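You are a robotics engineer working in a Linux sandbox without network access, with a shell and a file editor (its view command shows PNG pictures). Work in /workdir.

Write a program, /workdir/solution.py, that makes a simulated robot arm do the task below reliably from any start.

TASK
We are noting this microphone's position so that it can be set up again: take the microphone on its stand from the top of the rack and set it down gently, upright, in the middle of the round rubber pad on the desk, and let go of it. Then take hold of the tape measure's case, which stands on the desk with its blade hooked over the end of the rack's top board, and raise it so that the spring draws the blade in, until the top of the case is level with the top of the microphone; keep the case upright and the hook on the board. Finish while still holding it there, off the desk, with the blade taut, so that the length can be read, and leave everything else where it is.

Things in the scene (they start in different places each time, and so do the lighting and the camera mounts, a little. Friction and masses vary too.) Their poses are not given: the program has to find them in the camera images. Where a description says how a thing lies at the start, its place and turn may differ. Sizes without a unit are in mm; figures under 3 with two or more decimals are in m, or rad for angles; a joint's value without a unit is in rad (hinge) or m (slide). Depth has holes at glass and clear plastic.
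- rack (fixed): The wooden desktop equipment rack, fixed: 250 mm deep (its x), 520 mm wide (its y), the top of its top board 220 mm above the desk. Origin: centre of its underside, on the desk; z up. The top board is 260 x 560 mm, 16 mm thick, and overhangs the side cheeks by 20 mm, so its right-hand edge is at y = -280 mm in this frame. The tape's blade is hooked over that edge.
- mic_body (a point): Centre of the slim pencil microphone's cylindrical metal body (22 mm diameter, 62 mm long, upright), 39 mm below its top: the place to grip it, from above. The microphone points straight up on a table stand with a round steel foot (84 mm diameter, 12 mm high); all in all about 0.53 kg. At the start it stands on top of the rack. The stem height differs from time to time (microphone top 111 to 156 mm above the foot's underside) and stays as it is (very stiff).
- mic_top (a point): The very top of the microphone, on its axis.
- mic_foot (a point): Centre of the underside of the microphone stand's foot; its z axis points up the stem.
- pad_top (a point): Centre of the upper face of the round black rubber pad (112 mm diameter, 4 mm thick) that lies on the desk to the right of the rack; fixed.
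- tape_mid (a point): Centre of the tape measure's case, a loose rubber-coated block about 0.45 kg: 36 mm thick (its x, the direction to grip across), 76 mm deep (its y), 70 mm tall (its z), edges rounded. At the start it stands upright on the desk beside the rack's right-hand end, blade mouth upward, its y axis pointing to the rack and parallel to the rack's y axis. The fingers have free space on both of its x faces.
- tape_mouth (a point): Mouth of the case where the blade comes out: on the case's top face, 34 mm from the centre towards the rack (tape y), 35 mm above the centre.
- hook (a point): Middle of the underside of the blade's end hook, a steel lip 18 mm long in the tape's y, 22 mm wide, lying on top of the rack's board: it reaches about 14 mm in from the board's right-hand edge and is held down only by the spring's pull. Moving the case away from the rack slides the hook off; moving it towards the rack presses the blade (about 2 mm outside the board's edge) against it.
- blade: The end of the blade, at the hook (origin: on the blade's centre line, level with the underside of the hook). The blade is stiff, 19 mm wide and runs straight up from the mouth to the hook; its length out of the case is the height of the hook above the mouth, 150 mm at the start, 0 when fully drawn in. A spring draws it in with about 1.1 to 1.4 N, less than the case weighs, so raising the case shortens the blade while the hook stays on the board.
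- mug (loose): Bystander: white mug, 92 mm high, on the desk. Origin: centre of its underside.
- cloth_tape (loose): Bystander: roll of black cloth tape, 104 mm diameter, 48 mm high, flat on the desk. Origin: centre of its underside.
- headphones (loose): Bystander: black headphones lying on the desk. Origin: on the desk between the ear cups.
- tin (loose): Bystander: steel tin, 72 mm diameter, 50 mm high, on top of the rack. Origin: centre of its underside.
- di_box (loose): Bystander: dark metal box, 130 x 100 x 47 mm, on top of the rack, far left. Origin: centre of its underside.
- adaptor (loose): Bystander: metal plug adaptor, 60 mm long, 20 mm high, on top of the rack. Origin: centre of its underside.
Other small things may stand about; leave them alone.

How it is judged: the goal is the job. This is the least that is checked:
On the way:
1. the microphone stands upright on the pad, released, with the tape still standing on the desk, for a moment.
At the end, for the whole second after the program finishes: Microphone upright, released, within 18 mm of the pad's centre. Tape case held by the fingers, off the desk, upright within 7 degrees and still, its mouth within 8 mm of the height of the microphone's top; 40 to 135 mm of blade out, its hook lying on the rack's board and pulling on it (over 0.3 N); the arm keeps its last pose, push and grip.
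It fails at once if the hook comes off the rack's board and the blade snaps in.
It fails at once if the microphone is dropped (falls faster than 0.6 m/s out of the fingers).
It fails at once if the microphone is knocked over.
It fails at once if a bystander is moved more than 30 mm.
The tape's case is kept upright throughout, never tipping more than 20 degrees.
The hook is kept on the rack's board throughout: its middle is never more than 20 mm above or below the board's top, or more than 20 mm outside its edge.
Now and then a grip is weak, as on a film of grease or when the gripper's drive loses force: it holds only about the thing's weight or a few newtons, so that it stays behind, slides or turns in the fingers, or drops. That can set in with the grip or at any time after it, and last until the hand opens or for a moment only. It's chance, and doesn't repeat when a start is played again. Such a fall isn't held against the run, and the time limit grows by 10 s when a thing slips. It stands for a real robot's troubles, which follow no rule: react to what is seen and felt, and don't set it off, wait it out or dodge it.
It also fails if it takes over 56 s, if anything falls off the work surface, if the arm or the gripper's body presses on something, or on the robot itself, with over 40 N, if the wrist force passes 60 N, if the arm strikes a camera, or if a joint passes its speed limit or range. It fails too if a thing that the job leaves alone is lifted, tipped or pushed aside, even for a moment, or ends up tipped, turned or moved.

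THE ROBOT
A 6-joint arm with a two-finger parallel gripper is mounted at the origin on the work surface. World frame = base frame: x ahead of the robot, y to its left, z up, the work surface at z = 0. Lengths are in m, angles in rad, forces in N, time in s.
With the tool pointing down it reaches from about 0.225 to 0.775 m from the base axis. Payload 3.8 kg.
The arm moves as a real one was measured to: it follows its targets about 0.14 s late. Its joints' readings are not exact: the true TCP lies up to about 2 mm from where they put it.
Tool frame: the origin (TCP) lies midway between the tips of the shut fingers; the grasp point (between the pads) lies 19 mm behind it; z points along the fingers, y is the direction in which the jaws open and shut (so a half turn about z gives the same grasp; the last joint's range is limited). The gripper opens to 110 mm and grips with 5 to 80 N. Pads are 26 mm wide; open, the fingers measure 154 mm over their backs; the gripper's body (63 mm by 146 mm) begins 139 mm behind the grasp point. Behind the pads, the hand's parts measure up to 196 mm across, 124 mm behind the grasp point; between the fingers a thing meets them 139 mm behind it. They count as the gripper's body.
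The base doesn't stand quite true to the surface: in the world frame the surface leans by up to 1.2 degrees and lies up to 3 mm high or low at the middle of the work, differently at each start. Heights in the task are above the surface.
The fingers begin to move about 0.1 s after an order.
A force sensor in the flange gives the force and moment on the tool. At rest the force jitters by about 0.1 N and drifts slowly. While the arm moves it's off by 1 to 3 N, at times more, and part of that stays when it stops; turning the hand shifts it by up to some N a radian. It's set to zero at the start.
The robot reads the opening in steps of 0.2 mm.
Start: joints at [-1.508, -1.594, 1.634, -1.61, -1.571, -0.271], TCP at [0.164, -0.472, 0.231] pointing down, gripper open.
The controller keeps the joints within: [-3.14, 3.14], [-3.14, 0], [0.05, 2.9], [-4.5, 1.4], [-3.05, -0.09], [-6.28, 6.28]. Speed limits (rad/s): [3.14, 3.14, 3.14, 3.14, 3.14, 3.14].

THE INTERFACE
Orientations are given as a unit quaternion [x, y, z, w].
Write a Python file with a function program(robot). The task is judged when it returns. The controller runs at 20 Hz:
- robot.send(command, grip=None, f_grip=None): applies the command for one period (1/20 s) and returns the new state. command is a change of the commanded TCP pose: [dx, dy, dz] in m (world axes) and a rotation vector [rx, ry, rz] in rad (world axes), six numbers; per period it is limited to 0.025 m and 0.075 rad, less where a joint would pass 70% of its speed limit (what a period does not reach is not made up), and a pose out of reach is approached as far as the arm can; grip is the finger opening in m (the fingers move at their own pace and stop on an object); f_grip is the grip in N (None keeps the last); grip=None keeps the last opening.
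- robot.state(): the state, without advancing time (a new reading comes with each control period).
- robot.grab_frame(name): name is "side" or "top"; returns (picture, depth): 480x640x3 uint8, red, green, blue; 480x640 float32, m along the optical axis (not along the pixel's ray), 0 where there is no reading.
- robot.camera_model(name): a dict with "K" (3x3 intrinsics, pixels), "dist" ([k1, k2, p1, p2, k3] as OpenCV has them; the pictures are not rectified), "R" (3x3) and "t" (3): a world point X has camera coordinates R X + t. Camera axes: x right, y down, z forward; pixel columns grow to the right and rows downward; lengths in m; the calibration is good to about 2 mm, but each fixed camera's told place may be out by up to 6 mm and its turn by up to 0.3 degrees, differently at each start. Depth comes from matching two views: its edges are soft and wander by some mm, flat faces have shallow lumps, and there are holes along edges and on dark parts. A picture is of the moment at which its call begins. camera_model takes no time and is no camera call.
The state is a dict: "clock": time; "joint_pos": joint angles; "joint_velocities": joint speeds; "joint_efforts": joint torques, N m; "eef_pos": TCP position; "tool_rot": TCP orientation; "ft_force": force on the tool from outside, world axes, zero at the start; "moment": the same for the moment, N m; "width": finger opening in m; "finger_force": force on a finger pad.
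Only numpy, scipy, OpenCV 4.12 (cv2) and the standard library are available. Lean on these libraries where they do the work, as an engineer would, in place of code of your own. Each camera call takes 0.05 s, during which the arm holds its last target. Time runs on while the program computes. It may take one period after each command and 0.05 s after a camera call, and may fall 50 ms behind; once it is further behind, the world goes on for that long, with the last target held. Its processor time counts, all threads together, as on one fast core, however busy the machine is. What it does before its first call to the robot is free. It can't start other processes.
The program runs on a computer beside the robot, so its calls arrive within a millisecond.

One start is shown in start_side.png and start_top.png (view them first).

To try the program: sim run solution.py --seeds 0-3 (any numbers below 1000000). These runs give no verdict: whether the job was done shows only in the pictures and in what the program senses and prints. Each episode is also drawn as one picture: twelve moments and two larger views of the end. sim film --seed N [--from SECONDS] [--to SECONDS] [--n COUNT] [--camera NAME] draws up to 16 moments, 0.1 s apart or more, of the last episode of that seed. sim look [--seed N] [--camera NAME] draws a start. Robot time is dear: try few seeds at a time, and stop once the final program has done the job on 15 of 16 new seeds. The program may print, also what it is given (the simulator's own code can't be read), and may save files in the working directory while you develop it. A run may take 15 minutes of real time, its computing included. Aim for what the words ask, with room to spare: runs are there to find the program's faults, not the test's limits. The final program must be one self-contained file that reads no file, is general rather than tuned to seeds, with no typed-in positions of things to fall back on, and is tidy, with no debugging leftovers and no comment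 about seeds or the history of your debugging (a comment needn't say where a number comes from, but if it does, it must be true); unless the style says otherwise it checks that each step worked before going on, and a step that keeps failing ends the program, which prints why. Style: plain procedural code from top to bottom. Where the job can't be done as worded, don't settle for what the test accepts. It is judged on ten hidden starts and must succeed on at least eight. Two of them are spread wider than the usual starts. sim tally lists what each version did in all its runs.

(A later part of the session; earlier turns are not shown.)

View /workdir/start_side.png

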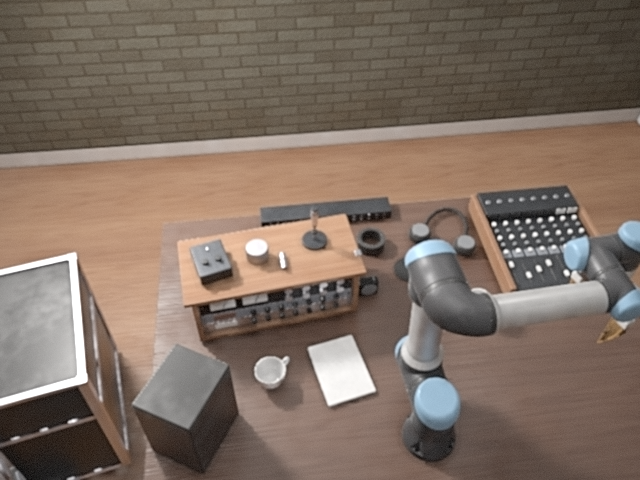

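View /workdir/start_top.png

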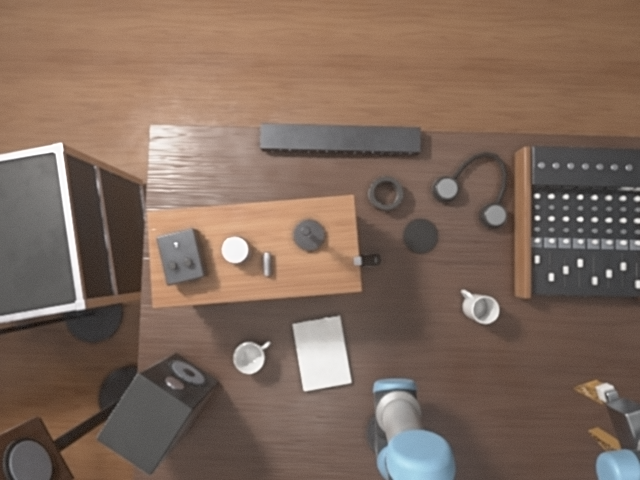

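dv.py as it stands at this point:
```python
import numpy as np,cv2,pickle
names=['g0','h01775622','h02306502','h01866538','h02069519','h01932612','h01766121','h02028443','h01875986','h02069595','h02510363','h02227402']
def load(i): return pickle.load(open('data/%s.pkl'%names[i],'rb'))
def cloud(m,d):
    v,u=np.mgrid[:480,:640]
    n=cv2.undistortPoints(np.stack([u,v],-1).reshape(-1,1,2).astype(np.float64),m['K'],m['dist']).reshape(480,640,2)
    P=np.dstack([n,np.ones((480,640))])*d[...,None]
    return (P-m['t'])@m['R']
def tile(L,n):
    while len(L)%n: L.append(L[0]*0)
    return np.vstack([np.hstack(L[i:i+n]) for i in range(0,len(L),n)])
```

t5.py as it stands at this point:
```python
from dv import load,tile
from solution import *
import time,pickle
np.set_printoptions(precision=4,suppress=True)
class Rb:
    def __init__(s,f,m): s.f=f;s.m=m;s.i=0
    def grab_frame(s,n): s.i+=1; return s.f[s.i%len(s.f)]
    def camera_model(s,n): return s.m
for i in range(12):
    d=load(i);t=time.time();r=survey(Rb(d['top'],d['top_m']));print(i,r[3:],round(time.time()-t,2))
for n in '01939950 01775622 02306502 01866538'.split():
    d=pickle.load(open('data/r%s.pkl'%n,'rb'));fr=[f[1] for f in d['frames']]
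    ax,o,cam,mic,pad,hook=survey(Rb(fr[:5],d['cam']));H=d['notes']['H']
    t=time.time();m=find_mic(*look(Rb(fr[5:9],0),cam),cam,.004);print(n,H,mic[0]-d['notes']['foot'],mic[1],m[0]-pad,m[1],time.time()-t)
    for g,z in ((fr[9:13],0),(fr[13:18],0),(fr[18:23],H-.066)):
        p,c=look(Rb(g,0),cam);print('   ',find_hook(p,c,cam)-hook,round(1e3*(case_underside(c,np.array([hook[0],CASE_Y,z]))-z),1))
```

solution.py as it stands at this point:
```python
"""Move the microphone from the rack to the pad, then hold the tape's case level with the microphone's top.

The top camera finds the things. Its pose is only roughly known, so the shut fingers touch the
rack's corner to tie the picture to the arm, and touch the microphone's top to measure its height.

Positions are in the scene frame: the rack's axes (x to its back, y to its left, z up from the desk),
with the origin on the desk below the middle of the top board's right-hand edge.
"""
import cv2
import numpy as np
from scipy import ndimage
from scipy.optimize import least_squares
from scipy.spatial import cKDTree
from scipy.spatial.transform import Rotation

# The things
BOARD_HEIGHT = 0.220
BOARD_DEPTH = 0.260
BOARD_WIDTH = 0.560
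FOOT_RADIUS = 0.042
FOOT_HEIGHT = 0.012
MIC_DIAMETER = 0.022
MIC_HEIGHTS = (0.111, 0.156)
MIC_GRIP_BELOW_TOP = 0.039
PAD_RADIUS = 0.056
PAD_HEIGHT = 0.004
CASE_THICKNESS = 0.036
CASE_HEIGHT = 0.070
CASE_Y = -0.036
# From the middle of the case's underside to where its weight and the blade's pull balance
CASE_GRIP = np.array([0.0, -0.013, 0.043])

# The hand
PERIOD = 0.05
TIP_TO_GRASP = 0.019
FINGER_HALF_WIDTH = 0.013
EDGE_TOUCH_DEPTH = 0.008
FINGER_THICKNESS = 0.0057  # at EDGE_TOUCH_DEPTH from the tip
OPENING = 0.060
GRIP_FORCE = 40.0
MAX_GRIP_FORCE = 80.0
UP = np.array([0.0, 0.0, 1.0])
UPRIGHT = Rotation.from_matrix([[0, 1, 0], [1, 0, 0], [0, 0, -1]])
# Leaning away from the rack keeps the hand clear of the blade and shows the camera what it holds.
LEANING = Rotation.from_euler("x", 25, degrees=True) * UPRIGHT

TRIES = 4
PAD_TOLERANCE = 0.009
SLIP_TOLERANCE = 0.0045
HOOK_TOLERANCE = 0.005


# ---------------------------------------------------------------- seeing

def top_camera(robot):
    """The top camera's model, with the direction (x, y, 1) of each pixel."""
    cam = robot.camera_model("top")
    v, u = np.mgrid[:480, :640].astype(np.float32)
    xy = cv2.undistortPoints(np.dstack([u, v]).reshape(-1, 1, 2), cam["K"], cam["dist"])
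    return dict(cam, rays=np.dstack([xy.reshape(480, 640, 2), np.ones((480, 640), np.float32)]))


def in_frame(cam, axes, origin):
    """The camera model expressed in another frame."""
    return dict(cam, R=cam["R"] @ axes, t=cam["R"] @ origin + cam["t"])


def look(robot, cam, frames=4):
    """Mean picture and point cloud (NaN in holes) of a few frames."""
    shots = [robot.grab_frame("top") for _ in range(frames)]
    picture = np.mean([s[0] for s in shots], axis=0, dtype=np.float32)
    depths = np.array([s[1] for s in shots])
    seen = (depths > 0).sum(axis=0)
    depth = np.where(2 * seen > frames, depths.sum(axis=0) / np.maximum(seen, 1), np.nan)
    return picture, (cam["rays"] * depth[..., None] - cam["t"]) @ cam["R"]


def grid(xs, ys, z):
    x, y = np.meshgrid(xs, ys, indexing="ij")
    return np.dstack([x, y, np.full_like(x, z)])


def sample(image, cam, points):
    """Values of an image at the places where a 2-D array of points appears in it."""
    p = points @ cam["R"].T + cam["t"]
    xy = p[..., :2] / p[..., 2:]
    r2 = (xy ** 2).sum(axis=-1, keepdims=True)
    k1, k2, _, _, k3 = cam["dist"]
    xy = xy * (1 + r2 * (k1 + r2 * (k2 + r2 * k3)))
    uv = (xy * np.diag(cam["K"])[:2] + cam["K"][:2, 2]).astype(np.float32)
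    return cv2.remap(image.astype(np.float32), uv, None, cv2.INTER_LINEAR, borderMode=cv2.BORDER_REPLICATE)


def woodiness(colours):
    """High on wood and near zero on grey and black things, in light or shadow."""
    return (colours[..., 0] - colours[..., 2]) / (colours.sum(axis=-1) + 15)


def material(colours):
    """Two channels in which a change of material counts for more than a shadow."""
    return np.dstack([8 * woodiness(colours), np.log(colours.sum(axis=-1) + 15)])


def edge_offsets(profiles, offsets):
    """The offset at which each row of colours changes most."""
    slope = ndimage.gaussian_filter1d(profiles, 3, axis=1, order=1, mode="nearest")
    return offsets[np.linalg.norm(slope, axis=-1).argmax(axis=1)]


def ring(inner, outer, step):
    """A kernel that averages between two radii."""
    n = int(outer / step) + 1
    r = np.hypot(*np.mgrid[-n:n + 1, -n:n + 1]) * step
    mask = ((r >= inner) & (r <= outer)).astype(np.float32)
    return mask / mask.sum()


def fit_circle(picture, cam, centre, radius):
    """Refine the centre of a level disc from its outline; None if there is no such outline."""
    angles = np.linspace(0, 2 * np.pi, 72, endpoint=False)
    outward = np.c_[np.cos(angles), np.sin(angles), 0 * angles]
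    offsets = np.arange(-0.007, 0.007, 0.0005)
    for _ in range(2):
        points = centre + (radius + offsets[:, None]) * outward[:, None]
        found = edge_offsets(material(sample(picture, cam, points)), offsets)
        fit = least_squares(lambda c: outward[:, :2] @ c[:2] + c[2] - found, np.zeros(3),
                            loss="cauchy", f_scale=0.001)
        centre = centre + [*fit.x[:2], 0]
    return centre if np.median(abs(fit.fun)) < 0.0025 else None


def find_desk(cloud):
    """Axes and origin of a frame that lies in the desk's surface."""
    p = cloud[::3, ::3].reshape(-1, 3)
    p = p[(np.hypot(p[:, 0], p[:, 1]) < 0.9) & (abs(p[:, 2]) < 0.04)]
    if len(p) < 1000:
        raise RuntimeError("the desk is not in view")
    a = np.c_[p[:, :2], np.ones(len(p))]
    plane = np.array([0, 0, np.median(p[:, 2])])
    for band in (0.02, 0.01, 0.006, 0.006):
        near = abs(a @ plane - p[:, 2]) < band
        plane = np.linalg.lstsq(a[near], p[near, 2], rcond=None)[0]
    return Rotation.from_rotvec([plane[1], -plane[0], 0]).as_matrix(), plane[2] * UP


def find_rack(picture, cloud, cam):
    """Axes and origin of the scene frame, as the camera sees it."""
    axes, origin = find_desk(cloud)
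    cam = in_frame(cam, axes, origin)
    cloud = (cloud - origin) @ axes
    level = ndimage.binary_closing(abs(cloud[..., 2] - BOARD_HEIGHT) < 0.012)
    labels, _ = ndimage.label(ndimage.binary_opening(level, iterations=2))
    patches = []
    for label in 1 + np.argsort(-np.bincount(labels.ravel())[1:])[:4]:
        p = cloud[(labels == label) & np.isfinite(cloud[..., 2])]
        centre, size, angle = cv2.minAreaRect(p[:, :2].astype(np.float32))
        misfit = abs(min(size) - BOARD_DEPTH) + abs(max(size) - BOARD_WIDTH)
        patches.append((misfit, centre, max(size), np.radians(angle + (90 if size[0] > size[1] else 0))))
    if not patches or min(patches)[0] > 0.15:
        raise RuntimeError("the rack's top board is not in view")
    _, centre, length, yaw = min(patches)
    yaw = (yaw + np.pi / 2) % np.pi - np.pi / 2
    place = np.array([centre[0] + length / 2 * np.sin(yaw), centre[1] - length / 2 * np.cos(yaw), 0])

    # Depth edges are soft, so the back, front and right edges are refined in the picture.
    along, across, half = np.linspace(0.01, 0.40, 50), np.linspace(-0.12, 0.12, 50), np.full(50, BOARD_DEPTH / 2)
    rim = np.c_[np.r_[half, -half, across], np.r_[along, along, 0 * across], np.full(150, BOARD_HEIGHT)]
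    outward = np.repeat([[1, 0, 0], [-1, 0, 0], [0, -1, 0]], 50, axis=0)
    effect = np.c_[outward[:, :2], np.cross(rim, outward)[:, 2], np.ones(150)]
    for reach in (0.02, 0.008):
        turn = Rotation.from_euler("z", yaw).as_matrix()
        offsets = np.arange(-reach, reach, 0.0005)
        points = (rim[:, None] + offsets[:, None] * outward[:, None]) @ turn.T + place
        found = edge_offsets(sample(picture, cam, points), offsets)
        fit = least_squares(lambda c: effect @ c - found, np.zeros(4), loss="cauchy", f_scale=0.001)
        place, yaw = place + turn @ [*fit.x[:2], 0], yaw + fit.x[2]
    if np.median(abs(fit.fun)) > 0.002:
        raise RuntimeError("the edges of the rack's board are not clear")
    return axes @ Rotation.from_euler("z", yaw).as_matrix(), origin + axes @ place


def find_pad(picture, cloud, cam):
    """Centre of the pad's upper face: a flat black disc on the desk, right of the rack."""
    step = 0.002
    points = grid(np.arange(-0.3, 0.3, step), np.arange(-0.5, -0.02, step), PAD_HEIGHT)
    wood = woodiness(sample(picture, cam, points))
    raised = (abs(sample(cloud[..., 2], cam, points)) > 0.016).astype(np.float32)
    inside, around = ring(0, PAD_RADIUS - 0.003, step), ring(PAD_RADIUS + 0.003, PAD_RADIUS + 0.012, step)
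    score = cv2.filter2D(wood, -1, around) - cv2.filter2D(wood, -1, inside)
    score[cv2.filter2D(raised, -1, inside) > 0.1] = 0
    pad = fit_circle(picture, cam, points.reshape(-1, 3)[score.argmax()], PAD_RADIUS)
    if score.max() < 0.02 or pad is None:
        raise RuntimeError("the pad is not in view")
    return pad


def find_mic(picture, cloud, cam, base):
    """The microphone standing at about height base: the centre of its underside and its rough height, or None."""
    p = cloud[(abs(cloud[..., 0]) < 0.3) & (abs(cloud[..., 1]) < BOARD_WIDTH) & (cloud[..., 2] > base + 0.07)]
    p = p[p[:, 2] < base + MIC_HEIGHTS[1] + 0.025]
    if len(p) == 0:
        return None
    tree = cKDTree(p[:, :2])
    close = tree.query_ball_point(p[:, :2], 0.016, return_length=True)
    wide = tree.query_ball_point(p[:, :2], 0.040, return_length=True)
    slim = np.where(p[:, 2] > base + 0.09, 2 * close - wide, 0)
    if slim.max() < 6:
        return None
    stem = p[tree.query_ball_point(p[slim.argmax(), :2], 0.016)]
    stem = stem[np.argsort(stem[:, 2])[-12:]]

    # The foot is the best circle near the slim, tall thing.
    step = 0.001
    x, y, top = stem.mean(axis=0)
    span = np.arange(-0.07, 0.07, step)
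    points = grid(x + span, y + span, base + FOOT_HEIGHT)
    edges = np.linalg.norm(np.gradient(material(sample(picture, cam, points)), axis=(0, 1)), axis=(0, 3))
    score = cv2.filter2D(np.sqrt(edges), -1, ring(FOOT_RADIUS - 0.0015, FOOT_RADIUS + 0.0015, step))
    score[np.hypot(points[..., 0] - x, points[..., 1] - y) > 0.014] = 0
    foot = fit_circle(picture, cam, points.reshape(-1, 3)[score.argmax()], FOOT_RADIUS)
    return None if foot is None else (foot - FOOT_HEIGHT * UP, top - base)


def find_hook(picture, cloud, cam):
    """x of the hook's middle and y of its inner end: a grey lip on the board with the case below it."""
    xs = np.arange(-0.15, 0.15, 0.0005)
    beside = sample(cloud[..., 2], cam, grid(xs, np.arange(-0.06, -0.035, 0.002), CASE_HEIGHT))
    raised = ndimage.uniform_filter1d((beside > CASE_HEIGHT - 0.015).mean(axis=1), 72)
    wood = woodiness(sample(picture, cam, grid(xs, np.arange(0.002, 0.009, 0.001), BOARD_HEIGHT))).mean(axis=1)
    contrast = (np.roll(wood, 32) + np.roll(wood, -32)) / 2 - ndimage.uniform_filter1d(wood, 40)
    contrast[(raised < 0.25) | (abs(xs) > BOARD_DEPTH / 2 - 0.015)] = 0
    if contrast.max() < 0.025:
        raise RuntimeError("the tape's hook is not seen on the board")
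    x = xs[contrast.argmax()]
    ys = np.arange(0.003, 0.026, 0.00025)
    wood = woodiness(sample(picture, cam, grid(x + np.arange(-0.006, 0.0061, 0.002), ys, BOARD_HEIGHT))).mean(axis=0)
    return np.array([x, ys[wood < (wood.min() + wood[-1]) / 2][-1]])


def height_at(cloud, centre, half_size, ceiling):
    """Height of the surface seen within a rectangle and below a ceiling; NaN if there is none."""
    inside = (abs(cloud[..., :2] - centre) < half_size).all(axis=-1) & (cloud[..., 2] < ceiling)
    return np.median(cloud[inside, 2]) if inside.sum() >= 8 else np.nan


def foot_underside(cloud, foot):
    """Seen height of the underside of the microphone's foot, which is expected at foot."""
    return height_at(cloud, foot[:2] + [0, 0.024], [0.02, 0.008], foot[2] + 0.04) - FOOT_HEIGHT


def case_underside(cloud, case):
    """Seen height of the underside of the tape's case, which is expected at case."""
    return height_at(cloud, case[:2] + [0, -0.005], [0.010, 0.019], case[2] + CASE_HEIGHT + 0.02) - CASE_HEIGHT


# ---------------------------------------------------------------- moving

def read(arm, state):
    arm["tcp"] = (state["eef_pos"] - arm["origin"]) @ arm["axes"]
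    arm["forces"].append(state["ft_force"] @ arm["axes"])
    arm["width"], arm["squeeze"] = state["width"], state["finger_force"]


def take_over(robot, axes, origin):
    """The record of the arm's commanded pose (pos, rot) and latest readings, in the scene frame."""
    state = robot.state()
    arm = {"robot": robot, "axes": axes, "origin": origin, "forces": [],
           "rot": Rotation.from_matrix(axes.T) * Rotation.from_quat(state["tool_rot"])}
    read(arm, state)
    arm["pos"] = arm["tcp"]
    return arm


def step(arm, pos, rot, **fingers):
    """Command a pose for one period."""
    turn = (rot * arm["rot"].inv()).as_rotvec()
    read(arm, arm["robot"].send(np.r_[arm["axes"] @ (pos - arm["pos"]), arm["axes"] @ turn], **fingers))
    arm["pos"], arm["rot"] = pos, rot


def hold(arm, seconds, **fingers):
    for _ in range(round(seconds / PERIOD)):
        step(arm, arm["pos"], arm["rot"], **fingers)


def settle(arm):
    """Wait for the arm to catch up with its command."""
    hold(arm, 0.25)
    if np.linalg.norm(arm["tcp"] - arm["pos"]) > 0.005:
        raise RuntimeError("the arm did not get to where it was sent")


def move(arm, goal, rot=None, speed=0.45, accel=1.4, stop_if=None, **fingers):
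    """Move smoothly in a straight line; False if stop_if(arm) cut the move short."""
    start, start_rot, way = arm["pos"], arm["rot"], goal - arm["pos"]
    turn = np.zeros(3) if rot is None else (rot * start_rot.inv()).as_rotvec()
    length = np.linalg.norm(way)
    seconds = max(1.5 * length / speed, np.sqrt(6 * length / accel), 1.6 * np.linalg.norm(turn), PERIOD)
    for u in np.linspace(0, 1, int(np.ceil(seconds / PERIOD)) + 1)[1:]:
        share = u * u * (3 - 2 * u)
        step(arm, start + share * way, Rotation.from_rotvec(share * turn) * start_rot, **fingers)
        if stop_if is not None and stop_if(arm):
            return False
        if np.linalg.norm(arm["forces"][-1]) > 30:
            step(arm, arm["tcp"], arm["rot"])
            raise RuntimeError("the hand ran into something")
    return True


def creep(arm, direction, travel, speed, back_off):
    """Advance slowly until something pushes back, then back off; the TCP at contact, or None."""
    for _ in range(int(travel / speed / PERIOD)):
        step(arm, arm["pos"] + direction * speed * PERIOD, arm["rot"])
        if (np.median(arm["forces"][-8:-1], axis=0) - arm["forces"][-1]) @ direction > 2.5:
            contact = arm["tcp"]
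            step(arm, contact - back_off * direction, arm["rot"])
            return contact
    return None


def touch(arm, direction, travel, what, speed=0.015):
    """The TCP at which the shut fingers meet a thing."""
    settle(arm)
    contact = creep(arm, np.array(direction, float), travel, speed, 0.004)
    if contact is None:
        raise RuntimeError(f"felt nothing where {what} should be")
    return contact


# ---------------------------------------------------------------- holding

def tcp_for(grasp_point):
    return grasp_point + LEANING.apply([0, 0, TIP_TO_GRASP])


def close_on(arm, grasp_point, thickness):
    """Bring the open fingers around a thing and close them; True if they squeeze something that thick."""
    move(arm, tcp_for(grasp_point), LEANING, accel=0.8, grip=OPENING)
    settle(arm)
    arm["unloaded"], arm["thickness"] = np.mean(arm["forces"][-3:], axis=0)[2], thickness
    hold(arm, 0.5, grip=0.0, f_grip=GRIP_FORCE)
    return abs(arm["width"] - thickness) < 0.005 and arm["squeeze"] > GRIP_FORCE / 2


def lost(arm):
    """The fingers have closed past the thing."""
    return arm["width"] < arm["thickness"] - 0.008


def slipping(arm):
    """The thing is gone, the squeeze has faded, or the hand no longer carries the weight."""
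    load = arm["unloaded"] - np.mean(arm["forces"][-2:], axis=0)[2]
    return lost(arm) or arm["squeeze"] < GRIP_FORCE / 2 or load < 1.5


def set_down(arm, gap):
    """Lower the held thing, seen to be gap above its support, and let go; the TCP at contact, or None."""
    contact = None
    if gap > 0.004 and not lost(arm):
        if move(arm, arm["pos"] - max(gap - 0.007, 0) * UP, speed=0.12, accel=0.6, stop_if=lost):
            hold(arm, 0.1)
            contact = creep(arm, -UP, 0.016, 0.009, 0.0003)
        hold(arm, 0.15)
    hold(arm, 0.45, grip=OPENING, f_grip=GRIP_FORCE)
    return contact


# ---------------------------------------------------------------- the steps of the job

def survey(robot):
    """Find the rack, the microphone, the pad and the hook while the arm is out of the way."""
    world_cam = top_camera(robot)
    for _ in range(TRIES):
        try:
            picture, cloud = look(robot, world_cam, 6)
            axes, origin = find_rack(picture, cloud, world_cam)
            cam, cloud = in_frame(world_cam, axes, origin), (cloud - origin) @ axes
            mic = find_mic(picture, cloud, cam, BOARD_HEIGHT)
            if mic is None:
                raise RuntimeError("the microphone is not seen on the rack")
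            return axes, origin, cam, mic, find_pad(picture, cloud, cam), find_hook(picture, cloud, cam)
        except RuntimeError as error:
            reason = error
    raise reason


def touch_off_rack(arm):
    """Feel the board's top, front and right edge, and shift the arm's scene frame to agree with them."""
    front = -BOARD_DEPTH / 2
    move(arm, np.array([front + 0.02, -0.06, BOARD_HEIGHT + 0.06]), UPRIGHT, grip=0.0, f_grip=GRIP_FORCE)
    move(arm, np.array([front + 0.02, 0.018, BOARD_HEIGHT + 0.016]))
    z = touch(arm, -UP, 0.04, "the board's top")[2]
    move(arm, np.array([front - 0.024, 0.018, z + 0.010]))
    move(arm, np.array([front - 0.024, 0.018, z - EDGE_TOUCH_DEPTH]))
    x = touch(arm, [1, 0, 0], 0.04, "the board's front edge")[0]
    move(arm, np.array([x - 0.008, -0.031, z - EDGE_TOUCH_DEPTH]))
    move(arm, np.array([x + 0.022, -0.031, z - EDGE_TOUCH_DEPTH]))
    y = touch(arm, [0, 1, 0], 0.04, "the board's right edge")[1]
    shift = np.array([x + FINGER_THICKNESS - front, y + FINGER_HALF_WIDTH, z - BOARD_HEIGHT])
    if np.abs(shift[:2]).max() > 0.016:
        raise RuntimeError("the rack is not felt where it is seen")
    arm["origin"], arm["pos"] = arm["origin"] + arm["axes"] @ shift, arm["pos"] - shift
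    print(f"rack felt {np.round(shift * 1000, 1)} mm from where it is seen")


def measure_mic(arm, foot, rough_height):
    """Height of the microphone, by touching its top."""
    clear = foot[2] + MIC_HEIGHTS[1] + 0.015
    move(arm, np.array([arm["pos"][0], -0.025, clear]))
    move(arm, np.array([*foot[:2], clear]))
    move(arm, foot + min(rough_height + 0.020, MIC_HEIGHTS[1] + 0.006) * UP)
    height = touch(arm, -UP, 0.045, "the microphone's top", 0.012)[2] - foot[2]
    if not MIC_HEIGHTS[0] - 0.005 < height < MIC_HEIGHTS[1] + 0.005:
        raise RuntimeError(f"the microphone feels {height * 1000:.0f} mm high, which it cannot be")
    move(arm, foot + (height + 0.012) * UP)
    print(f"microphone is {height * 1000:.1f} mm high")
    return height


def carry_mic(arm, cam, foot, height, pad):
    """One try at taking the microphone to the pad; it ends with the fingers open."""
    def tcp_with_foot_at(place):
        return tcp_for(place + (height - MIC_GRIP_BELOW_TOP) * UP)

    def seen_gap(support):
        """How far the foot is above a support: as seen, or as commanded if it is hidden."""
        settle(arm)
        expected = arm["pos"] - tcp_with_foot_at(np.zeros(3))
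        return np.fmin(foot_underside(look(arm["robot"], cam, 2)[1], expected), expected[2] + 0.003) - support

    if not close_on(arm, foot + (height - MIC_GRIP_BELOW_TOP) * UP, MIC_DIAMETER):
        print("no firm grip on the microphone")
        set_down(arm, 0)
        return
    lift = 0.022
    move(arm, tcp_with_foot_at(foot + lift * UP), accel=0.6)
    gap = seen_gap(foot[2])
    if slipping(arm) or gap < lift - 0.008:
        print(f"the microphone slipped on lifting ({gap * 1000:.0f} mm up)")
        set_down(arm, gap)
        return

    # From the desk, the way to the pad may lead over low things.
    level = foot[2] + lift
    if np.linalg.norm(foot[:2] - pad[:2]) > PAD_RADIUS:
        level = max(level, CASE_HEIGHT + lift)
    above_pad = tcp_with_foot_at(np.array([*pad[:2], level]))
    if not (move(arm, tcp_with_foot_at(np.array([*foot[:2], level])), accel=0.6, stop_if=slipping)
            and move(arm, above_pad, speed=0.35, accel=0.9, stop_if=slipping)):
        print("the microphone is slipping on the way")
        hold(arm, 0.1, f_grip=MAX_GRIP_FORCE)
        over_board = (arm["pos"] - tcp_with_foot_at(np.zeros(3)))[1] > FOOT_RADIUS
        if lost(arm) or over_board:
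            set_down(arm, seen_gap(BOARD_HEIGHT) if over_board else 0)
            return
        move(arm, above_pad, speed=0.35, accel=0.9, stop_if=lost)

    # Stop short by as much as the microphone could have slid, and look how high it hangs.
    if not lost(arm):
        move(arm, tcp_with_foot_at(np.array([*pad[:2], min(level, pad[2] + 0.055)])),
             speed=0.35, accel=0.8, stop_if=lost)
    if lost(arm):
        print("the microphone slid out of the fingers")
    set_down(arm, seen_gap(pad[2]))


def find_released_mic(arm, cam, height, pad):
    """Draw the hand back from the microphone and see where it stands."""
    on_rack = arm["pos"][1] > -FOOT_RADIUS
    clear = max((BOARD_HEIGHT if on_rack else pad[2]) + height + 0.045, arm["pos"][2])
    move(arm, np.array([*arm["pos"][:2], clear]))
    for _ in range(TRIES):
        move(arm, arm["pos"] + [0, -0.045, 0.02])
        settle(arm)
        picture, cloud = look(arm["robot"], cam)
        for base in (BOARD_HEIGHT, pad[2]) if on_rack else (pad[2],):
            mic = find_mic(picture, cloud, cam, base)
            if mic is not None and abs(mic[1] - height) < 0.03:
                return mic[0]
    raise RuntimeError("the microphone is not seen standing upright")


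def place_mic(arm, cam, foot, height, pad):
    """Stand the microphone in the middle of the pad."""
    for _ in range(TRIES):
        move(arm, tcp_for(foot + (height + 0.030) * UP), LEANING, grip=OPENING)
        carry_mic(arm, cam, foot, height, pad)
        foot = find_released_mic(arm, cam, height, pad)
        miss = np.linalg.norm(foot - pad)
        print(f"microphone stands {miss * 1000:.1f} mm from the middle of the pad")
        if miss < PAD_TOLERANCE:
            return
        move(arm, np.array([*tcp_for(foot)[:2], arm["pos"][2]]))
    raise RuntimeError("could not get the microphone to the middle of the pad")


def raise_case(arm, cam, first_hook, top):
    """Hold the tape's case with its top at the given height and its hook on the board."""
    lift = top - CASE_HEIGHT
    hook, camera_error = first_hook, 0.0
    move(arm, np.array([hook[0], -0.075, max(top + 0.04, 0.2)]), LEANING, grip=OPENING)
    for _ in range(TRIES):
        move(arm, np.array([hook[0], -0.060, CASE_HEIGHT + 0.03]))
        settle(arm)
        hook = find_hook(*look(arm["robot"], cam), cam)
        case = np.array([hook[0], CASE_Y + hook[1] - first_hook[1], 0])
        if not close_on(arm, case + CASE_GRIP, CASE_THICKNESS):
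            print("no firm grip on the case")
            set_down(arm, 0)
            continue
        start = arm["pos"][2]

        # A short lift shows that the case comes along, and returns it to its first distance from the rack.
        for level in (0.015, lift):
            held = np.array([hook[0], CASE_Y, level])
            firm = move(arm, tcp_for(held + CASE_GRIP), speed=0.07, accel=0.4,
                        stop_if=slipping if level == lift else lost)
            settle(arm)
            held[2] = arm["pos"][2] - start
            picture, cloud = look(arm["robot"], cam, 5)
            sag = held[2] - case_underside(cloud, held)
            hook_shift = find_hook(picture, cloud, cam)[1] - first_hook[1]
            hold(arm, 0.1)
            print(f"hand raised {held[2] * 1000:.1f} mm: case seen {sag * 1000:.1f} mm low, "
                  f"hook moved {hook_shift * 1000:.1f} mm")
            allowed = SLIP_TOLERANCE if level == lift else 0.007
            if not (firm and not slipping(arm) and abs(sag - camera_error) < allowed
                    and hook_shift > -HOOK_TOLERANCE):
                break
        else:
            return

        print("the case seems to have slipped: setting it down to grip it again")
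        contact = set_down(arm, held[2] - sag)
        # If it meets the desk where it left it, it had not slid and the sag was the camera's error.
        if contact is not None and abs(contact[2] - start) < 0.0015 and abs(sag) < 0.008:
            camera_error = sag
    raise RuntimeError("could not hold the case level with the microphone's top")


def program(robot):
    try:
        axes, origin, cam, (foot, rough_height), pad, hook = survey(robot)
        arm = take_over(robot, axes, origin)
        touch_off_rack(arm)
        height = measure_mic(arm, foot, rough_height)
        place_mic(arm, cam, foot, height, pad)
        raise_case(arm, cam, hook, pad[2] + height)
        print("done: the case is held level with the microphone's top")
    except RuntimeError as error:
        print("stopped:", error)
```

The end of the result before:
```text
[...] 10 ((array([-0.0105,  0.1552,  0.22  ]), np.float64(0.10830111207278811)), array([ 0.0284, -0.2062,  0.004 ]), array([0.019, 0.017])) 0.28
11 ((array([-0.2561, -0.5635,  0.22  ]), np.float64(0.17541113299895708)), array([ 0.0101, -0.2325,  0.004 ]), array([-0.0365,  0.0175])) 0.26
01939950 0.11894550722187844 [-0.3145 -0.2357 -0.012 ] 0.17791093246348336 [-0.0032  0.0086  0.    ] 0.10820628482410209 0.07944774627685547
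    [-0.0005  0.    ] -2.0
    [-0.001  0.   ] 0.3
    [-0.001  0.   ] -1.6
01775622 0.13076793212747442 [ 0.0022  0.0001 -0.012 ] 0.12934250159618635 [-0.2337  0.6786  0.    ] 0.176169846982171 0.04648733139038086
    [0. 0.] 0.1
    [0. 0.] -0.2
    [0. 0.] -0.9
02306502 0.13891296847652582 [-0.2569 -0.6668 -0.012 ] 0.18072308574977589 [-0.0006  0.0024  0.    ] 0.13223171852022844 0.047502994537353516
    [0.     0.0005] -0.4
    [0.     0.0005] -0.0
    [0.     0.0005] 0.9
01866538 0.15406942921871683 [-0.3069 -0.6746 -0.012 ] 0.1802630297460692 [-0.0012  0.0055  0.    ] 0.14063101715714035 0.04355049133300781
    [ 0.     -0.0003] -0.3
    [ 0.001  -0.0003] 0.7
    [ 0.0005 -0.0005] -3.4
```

```bash
cd /workdir; python3 - <<'E'
s=open('solution.py').read()
a=s.index('def find_mic(');b=s.index('    stem = stem[np.argsort')
s=s[:a]+'''def find_mic(picture, cloud, cam, base):
    """The microphone standing at about height base: the centre of its underside and its rough height, or None."""
    x, y, z = np.moveaxis(cloud, -1, 0)
    if base < BOARD_HEIGHT:
        region = (abs(x) < 0.25) & (y < 0) & (y > -0.42)
    else:
        region = (abs(x) < BOARD_DEPTH / 2) & (y > 0) & (y < BOARD_WIDTH)
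    tall = cloud[region & (z > base + 0.07) & (z < base + MIC_HEIGHTS[1] + 0.06)]
    tops = tall[(tall[:, 2] > base + 0.085) & (tall[:, 2] < base + MIC_HEIGHTS[1] + 0.015)]
    if len(tops) == 0:
        return None
    tree = cKDTree(tall[:, :2])
    slim = (2 * tree.query_ball_point(tops[:, :2], 0.016, return_length=True)
            - tree.query_ball_point(tops[:, :2], 0.040, return_length=True))
    if slim.max() < 6:
        return None
    stem = tall[tree.query_ball_point(tops[slim.argmax(), :2], 0.016)]
'''+s[b:]
s=s.replace("    return centre if np.median(abs(fit.fun)) < 0.0025 else None","    return centre if np.median(abs(fit.fun)) < 0.0015 and abs(fit.x[2]) < 0.003 else None")
open('solution.py','w').write(s)
open('soldbg.py','w').write(s.replace("    return centre if np.med","    print('      circle',radius,round(np.median(abs(fit.fun))*1e3,2),round(fit.x[2]*1e3,2))\n    return centre if np.med").replace("    if slim.max() < 6","    print('      slim',slim.max())\n    if slim.max() < 6"))
E
sed -i 's/from solution/from soldbg/' t5.py; python3 t5.py
```

```text
      slim 56
      circle 0.042 0.59 -2.46
      circle 0.056 0.3 -2.89
0 ((array([0.0276, 0.1093, 0.22  ]), np.float64(0.11207049030274893)), array([ 0.0328, -0.23  ,  0.004 ]), array([0.0225, 0.0178])) 0.27
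      slim 72
      circle 0.042 0.43 -1.69
      circle 0.056 0.51 -1.97
1 ((array([0.0547, 0.1498, 0.22  ]), np.float64(0.12929425618979876)), array([-0.0551, -0.2417,  0.004 ]), array([-0.021,  0.015])) 0.23
      slim 47
      circle 0.042 0.37 -3.32
      slim 49
      circle 0.042 0.32 -3.3
      slim 49
      circle 0.042 0.41 -3.25
      slim 45
      circle 0.042 0.33 -3.31
Traceback (most recent call last):
  File "/workdir/t5.py", line 10, in <module>
    d=load(i);t=time.time();r=survey(Rb(d['top'],d['top_m']));print(i,r[3:],round(time.time()-t,2))
                              ~~~~~~^^^^^^^^^^^^^^^^^^^^^^^^^
  File "/workdir/soldbg.py", line 390, in survey
    raise reason
  File "/workdir/soldbg.py", line 386, in survey
    raise RuntimeError("the microphone is not seen on the rack")
RuntimeError: the microphone is not seen on the rack
```

```bash
cd /workdir; sed -i 's/< 0.0015 and abs(fit.x\[2\]) < 0.003 else/< 0.0018 else/; s/offsets = np.arange(-0.007, 0.007, 0.0005)/offsets = np.arange(-0.009, 0.006, 0.0005)/' solution.py soldbg.py; python3 t5.py | paste -sd' ' | sed 's/ \+/ /g; s/ slim/\nslim/g'
```

```text

slim 56 circle 0.042 0.56 -2.49 circle 0.056 0.45 -3.2 0 ((array([0.0277, 0.1092, 0.22 ]), np.float64(0.11207049030274893)), array([ 0.0328, -0.2301, 0.004 ]), array([0.0225, 0.0178])) 0.24
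slim 72 circle 0.042 0.31 -1.71 circle 0.056 0.61 -2.08 1 ((array([0.0547, 0.1498, 0.22 ]), np.float64(0.12929425618979876)), array([-0.055 , -0.2416, 0.004 ]), array([-0.021, 0.015])) 0.2
slim 47 circle 0.042 0.51 -3.48 circle 0.056 0.78 -2.89 2 ((array([0.0069, 0.1449, 0.22 ]), np.float64(0.1334889094887435)), array([ 0.0471, -0.2208, 0.004 ]), array([0.0045, 0.0173])) 0.22
slim 59 circle 0.042 0.72 -2.79 circle 0.056 0.79 -3.26 3 ((array([0.0264, 0.1519, 0.22 ]), np.float64(0.14656123019098513)), array([-0.0341, -0.2214, 0.004 ]), array([-0.0405, 0.0185])) 0.2
slim 46 circle 0.042 0.65 -2.95 circle 0.056 0.69 -1.88 4 ((array([-0.0137, 0.1101, 0.22 ]), np.float64(0.14618396644915668)), array([-0.0225, -0.248 , 0.004 ]), array([-0.045, 0.018])) 0.2
slim 48 circle 0.042 0.59 -3.59 circle 0.056 0.48 -3.39 5 ((array([0.0547, 0.1086, 0.22 ]), np.float64(0.14108871633409595)), array([-0.0228, -0.2347, 0.004 ]), array([-0.045, 0.015])) 0.2
slim 83 circle 0.042 0.7 -3.27 circle 0.056 0.62 -1.77 6 ((array([0.0549, 0.1677, 0.22 ]), np.float64(0.14554520532380658)), array([ 0.007 , -0.2238, 0.004 ]), array([0.0125, 0.0145])) 0.2
slim 41 circle 0.042 0.63 -2.86 circle 0.056 0.46 -3.94 7 ((array([0.0498, 0.1586, 0.22 ]), np.float64(0.1290765485546039)), array([ 0.049 , -0.2137, 0.004 ]), array([-0.023 , 0.0178])) 0.2
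slim 31 circle 0.042 0.63 -2.91 circle 0.056 0.36 -4.27 8 ((array([-0.0507, 0.1039, 0.22 ]), np.float64(0.1238341394923417)), array([-0.0394, -0.2272, 0.004 ]), array([0.0285, 0.0185])) 0.2
slim 55 circle 0.042 0.72 -3.36 circle 0.056 0.42 -2.98 9 ((array([0.0235, 0.0945, 0.22 ]), np.float64(0.14184475271381006)), array([-0.0322, -0.2212, 0.004 ]), array([0.0145, 0.016 ])) 0.2
slim 48 circle 0.042 0.84 -2.67 circle 0.056 0.83 -1.57 10 ((array([-0.0105, 0.155 , 0.22 ]), np.float64(0.10830111207278811)), array([ 0.0282, -0.2062, 0.004 ]), array([0.019, 0.017])) 0.2
slim 43 circle 0.042 0.7 -2.81 circle 0.056 0.81 -1.84 11 ((array([-0.0026, 0.1075, 0.22 ]), np.float64(0.13930191680802914)), array([ 0.0102, -0.2325, 0.004 ]), array([-0.0365, 0.0175])) 0.2
slim 58 circle 0.042 0.58 -2.46 circle 0.056 0.38 -3.19
slim 58 circle 0.042 0.58 1.06 01939950 0.11894550722187844 [-0.0012 0.0035 -0.012 ] 0.11229700090086728 [-0.0031 0.0088 0. ] 0.10819011330453708 0.041526079177856445 [-0.0005 0. ] -2.0 [-0.001 0. ] 0.2 [-0.001 0. ] -1.7
slim 73 circle 0.042 0.38 -1.76 circle 0.056 0.62 -2.04
slim 53 circle 0.042 0.67 0.63 01775622 0.13076793212747442 [ 0.0022 0.0001 -0.012 ] 0.12934250159618635 [-0.0014 0.0023 0. ] 0.1247910688533029 0.039615631103515625 [0. 0.] 0.1 [0. 0.] -0.2 [0. 0.] -0.9
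slim 47 circle 0.042 0.51 -3.49 circle 0.056 0.93 -2.83
slim 69 circle 0.042 0.88 1.43 02306502 0.13891296847652582 [-0.0001 0.0008 -0.012 ] 0.13409233510689292 [-0.0012 0.0025 0. ] 0.13222673463058007 0.04015541076660156 [0. 0.0005] -0.4 [0. 0.0005] -0.1 [0. 0.0005] 0.9
slim 59 circle 0.042 0.7 -2.8 circle 0.056 0.84 -3.18
slim 58 circle 0.042 0.85 0.18 01866538 0.15406942921871683 [ 0.0001 0.0016 -0.012 ] 0.1470736851513911 [-0.0012 0.0054 0. ] 0.14063101715714035 0.04058194160461426 [ 0. -0.0003] -0.3 [ 0.001 -0.0003] 0.7 [ 0.0005 -0.0005] -3.4
```

```bash
cd /workdir; cat solution.py wrap.py > dev.py; time sim run dev.py --seeds 4-11 | grep -v drawn
```

```text
seed 4: ran (31.76 s, 0.16 s of it while the program computed)
  peaks (forces smoothed over 0.04 s; joint_speed as a share of its limit): {'wrist_N': 10.68, 'joint_speed': 0.42}
  printed:
    rack felt [ 3.6 -2.3  5.5] mm from where it is seen
    microphone is 151.3 mm high
    microphone stands 1.6 mm from the middle of the pad
    hand raised 15.0 mm: case seen -0.4 mm low, hook moved 0.0 mm
    hand raised 85.3 mm: case seen 0.9 mm low, hook moved 0.0 mm
    done: the case is held level with the microphone's top
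    rec 02069519
seed 5: ran (31.95 s, 0.15 s of it while the program computed)
  peaks (forces smoothed over 0.04 s; joint_speed as a share of its limit): {'wrist_N': 12.58, 'joint_speed': 0.5}
  printed:
    rack felt [ 1.2 -0.7  1. ] mm from where it is seen
    microphone is 148.9 mm high
    microphone stands 3.1 mm from the middle of the pad
    hand raised 15.0 mm: case seen -0.0 mm low, hook moved 0.0 mm
    hand raised 82.9 mm: case seen 0.6 mm low, hook moved 0.3 mm
    done: the case is held level with the microphone's top
    rec 01932612
seed 6: ran (32.3 s, 0.3 s of it while the program computed)
  peaks (forces smoothed over 0.04 s; joint_speed as a share of its limit): {'wrist_N': 7.24, 'joint_speed': 0.47}
  printed:
    rack felt [ 1.4  0.6 -1.5] mm from where it is seen
    microphone is 149.4 mm high
    microphone stands 3.1 mm from the middle of the pad
    hand raised 15.0 mm: case seen 1.6 mm low, hook moved 0.0 mm
    hand raised 83.4 mm: case seen 0.9 mm low, hook moved 0.3 mm
    done: the case is held level with the microphone's top
    rec 01766121
seed 7: ran (31.82 s, 0.22 s of it while the program computed)
  peaks (forces smoothed over 0.04 s; joint_speed as a share of its limit): {'wrist_N': 7.69, 'joint_speed': 0.45}
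  printed:
    rack felt [ 1.3  1.7 -0.7] mm from where it is seen
    microphone is 134.6 mm high
    microphone stands 2.4 mm from the middle of the pad
    hand raised 15.0 mm: case seen -0.5 mm low, hook moved 0.3 mm
    hand raised 68.6 mm: case seen 0.6 mm low, hook moved 0.5 mm
    done: the case is held level with the microphone's top
    rec 02028443
seed 8: ran (31.9 s, 0.25 s of it while the program computed)
  peaks (forces smoothed over 0.04 s; joint_speed as a share of its limit): {'wrist_N': 8.19, 'joint_speed': 0.42}
  printed:
    rack felt [ 2.6  3.1 -4.5] mm from where it is seen
    microphone is 129.7 mm high
    microphone stands 2.7 mm from the middle of the pad
    hand raised 15.0 mm: case seen 0.9 mm low, hook moved 0.0 mm
    hand raised 63.7 mm: case seen 2.0 mm low, hook moved 0.0 mm
    done: the case is held level with the microphone's top
    rec 01875986
seed 9: ran (30.8 s, 0.15 s of it while the program computed)
  peaks (forces smoothed over 0.04 s; joint_speed as a share of its limit): {'wrist_N': 11.35, 'joint_speed': 0.45}
  printed:
    rack felt [-4.  -4.7  3.2] mm from where it is seen
    microphone is 146.2 mm high
    microphone stands 0.3 mm from the middle of the pad
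    hand raised 15.0 mm: case seen -1.0 mm low, hook moved 0.0 mm
    hand raised 80.2 mm: case seen -0.7 mm low, hook moved 0.0 mm
    done: the case is held level with the microphone's top
    rec 02069595
seed 10: stopped at 31.57 s: the program stopped with an error, or used up its computing time (31.57 s, 0.07 s of it while the program computed)
  peaks (forces smoothed over 0.04 s; joint_speed as a share of its limit): {'wrist_N': 12.89, 'joint_speed': 0.48}
  printed:
    Traceback (most recent call last):
      File "/workdir/dev.py", line 573, in program
        pickle.dump(dict(log=r.log,frames=r.frames,notes=r.notes,cam=m),open('data/r%s.pkl'%n,'wb')); print('rec',n)
        ~~~~~~~~~~~^^^^^^^^^^^^^^^^^^^^^^^^^^^^^^^^^^^^^^^^^^^^^^^^^^^^^^^^^^^^^^^^^^^^^^^^^^^^^^^^^
    OSError: [Errno 27] File too large
    rack felt [ 4.8 -1.6 -3.7] mm from where it is seen
    microphone is 113.6 mm high
    microphone stands 5.4 mm from the middle of the pad
    hand raised 15.0 mm: case seen -1.6 mm low, hook moved -0.3 mm
    hand raised 47.6 mm: case seen -0.5 mm low, hook moved -0.3 mm
    done: the case is held level with the microphone's top
seed 11: ran (32.61 s, 0.16 s of it while the program computed)
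  peaks (forces smoothed over 0.04 s; joint_speed as a share of its limit): {'wrist_N': 9.36, 'joint_speed': 0.48}
  printed:
    rack felt [ 8.5 -0.6 -0.7] mm from where it is seen
    microphone is 146.5 mm high
    microphone stands 2.3 mm from the middle of the pad
    hand raised 15.0 mm: case seen -0.6 mm low, hook moved 0.3 mm
    hand raised 80.5 mm: case seen 0.2 mm low, hook moved 0.3 mm
    done: the case is held level with the microphone's top
    rec 02227402
8 run

real	2m4.367s
user	0m0.045s
sys	0m0.010s
```

```bash
cd /workdir; du -sh data; ls -la data | grep ' r'; cat > t6.py <<'E'
from dv import tile
from solution import *
import pickle
np.set_printoptions(precision=1,suppress=True)
class Rb:
    def __init__(s,f,m): s.f=f;s.m=m;s.i=0
    def grab_frame(s,n): s.i+=1; return s.f[s.i%len(s.f)]
    def camera_model(s,n): return s.m
L=[]
for n in '02069519 01932612 01766121 02028443 01875986 02069595 02227402'.split():
    d=pickle.load(open('data/r%s.pkl'%n,'rb'));fr=[f[1] for f in d['frames']]
    ax,o,cam,mic,pad,hook=survey(Rb(fr[:6],d['cam']))
    out=[]
    for g,e in ((fr[6:8],mic[0]+.022*UP),(fr[8:10],pad+.055*UP)):
        p,c=look(Rb(g,0),cam,2);out.append((foot_underside(c,e)-e[2])*1e3)
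        pts=grid(e[0]+np.arange(.07,-.07,-.0007),e[1]+np.arange(.07,-.07,-.0007),e[2]+.012)
        hh=sample(c[...,2],cam,pts);b=cv2.applyColorMap(np.clip(np.nan_to_num((hh-e[2]-.012+.03)/.06)*255,0,255).astype(np.uint8),cv2.COLORMAP_TURBO);b[np.isnan(hh)]=0
        L+=[sample(p,cam,pts).astype(np.uint8)[...,::-1],b]
    print(n,np.array(out))
cv2.imwrite('pics/r.png',tile(L,8))
E
python3 t6.py
```

View /workdir/pics/r.png

```text
965M	data
-rw-r--r-- 1 agent agent 60577670 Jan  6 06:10 r01766121.pkl
-rw-r--r-- 1 agent agent 49886444 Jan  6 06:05 r01775622.pkl
-rw-r--r-- 1 agent agent 49903483 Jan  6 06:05 r01866538.pkl
-rw-r--r-- 1 agent agent 60573665 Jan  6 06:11 r01875986.pkl
-rw-r--r-- 1 agent agent 60575534 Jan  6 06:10 r01932612.pkl
-rw-r--r-- 1 agent agent 49886394 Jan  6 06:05 r01939950.pkl
-rw-r--r-- 1 agent agent 60572906 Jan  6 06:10 r02028443.pkl
-rw-r--r-- 1 agent agent 60573182 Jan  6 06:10 r02069519.pkl
-rw-r--r-- 1 agent agent 60561893 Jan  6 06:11 r02069595.pkl
-rw-r--r-- 1 agent agent 60583145 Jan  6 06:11 r02227402.pkl
-rw-r--r-- 1 agent agent 49886945 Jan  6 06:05 r02306502.pkl
-rw-r--r-- 1 agent agent 67108864 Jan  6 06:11 r02510363.pkl
02069519 [ 2.1 -4. ]
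01932612 [ 8.7 -1.5]
01766121 [ 0.7 -2.7]
02028443 [-0.6 -1.3]
01875986 [0.5 2.1]
02069595 [2.  2.1]
02227402 [ 2.3 -4.4]
```

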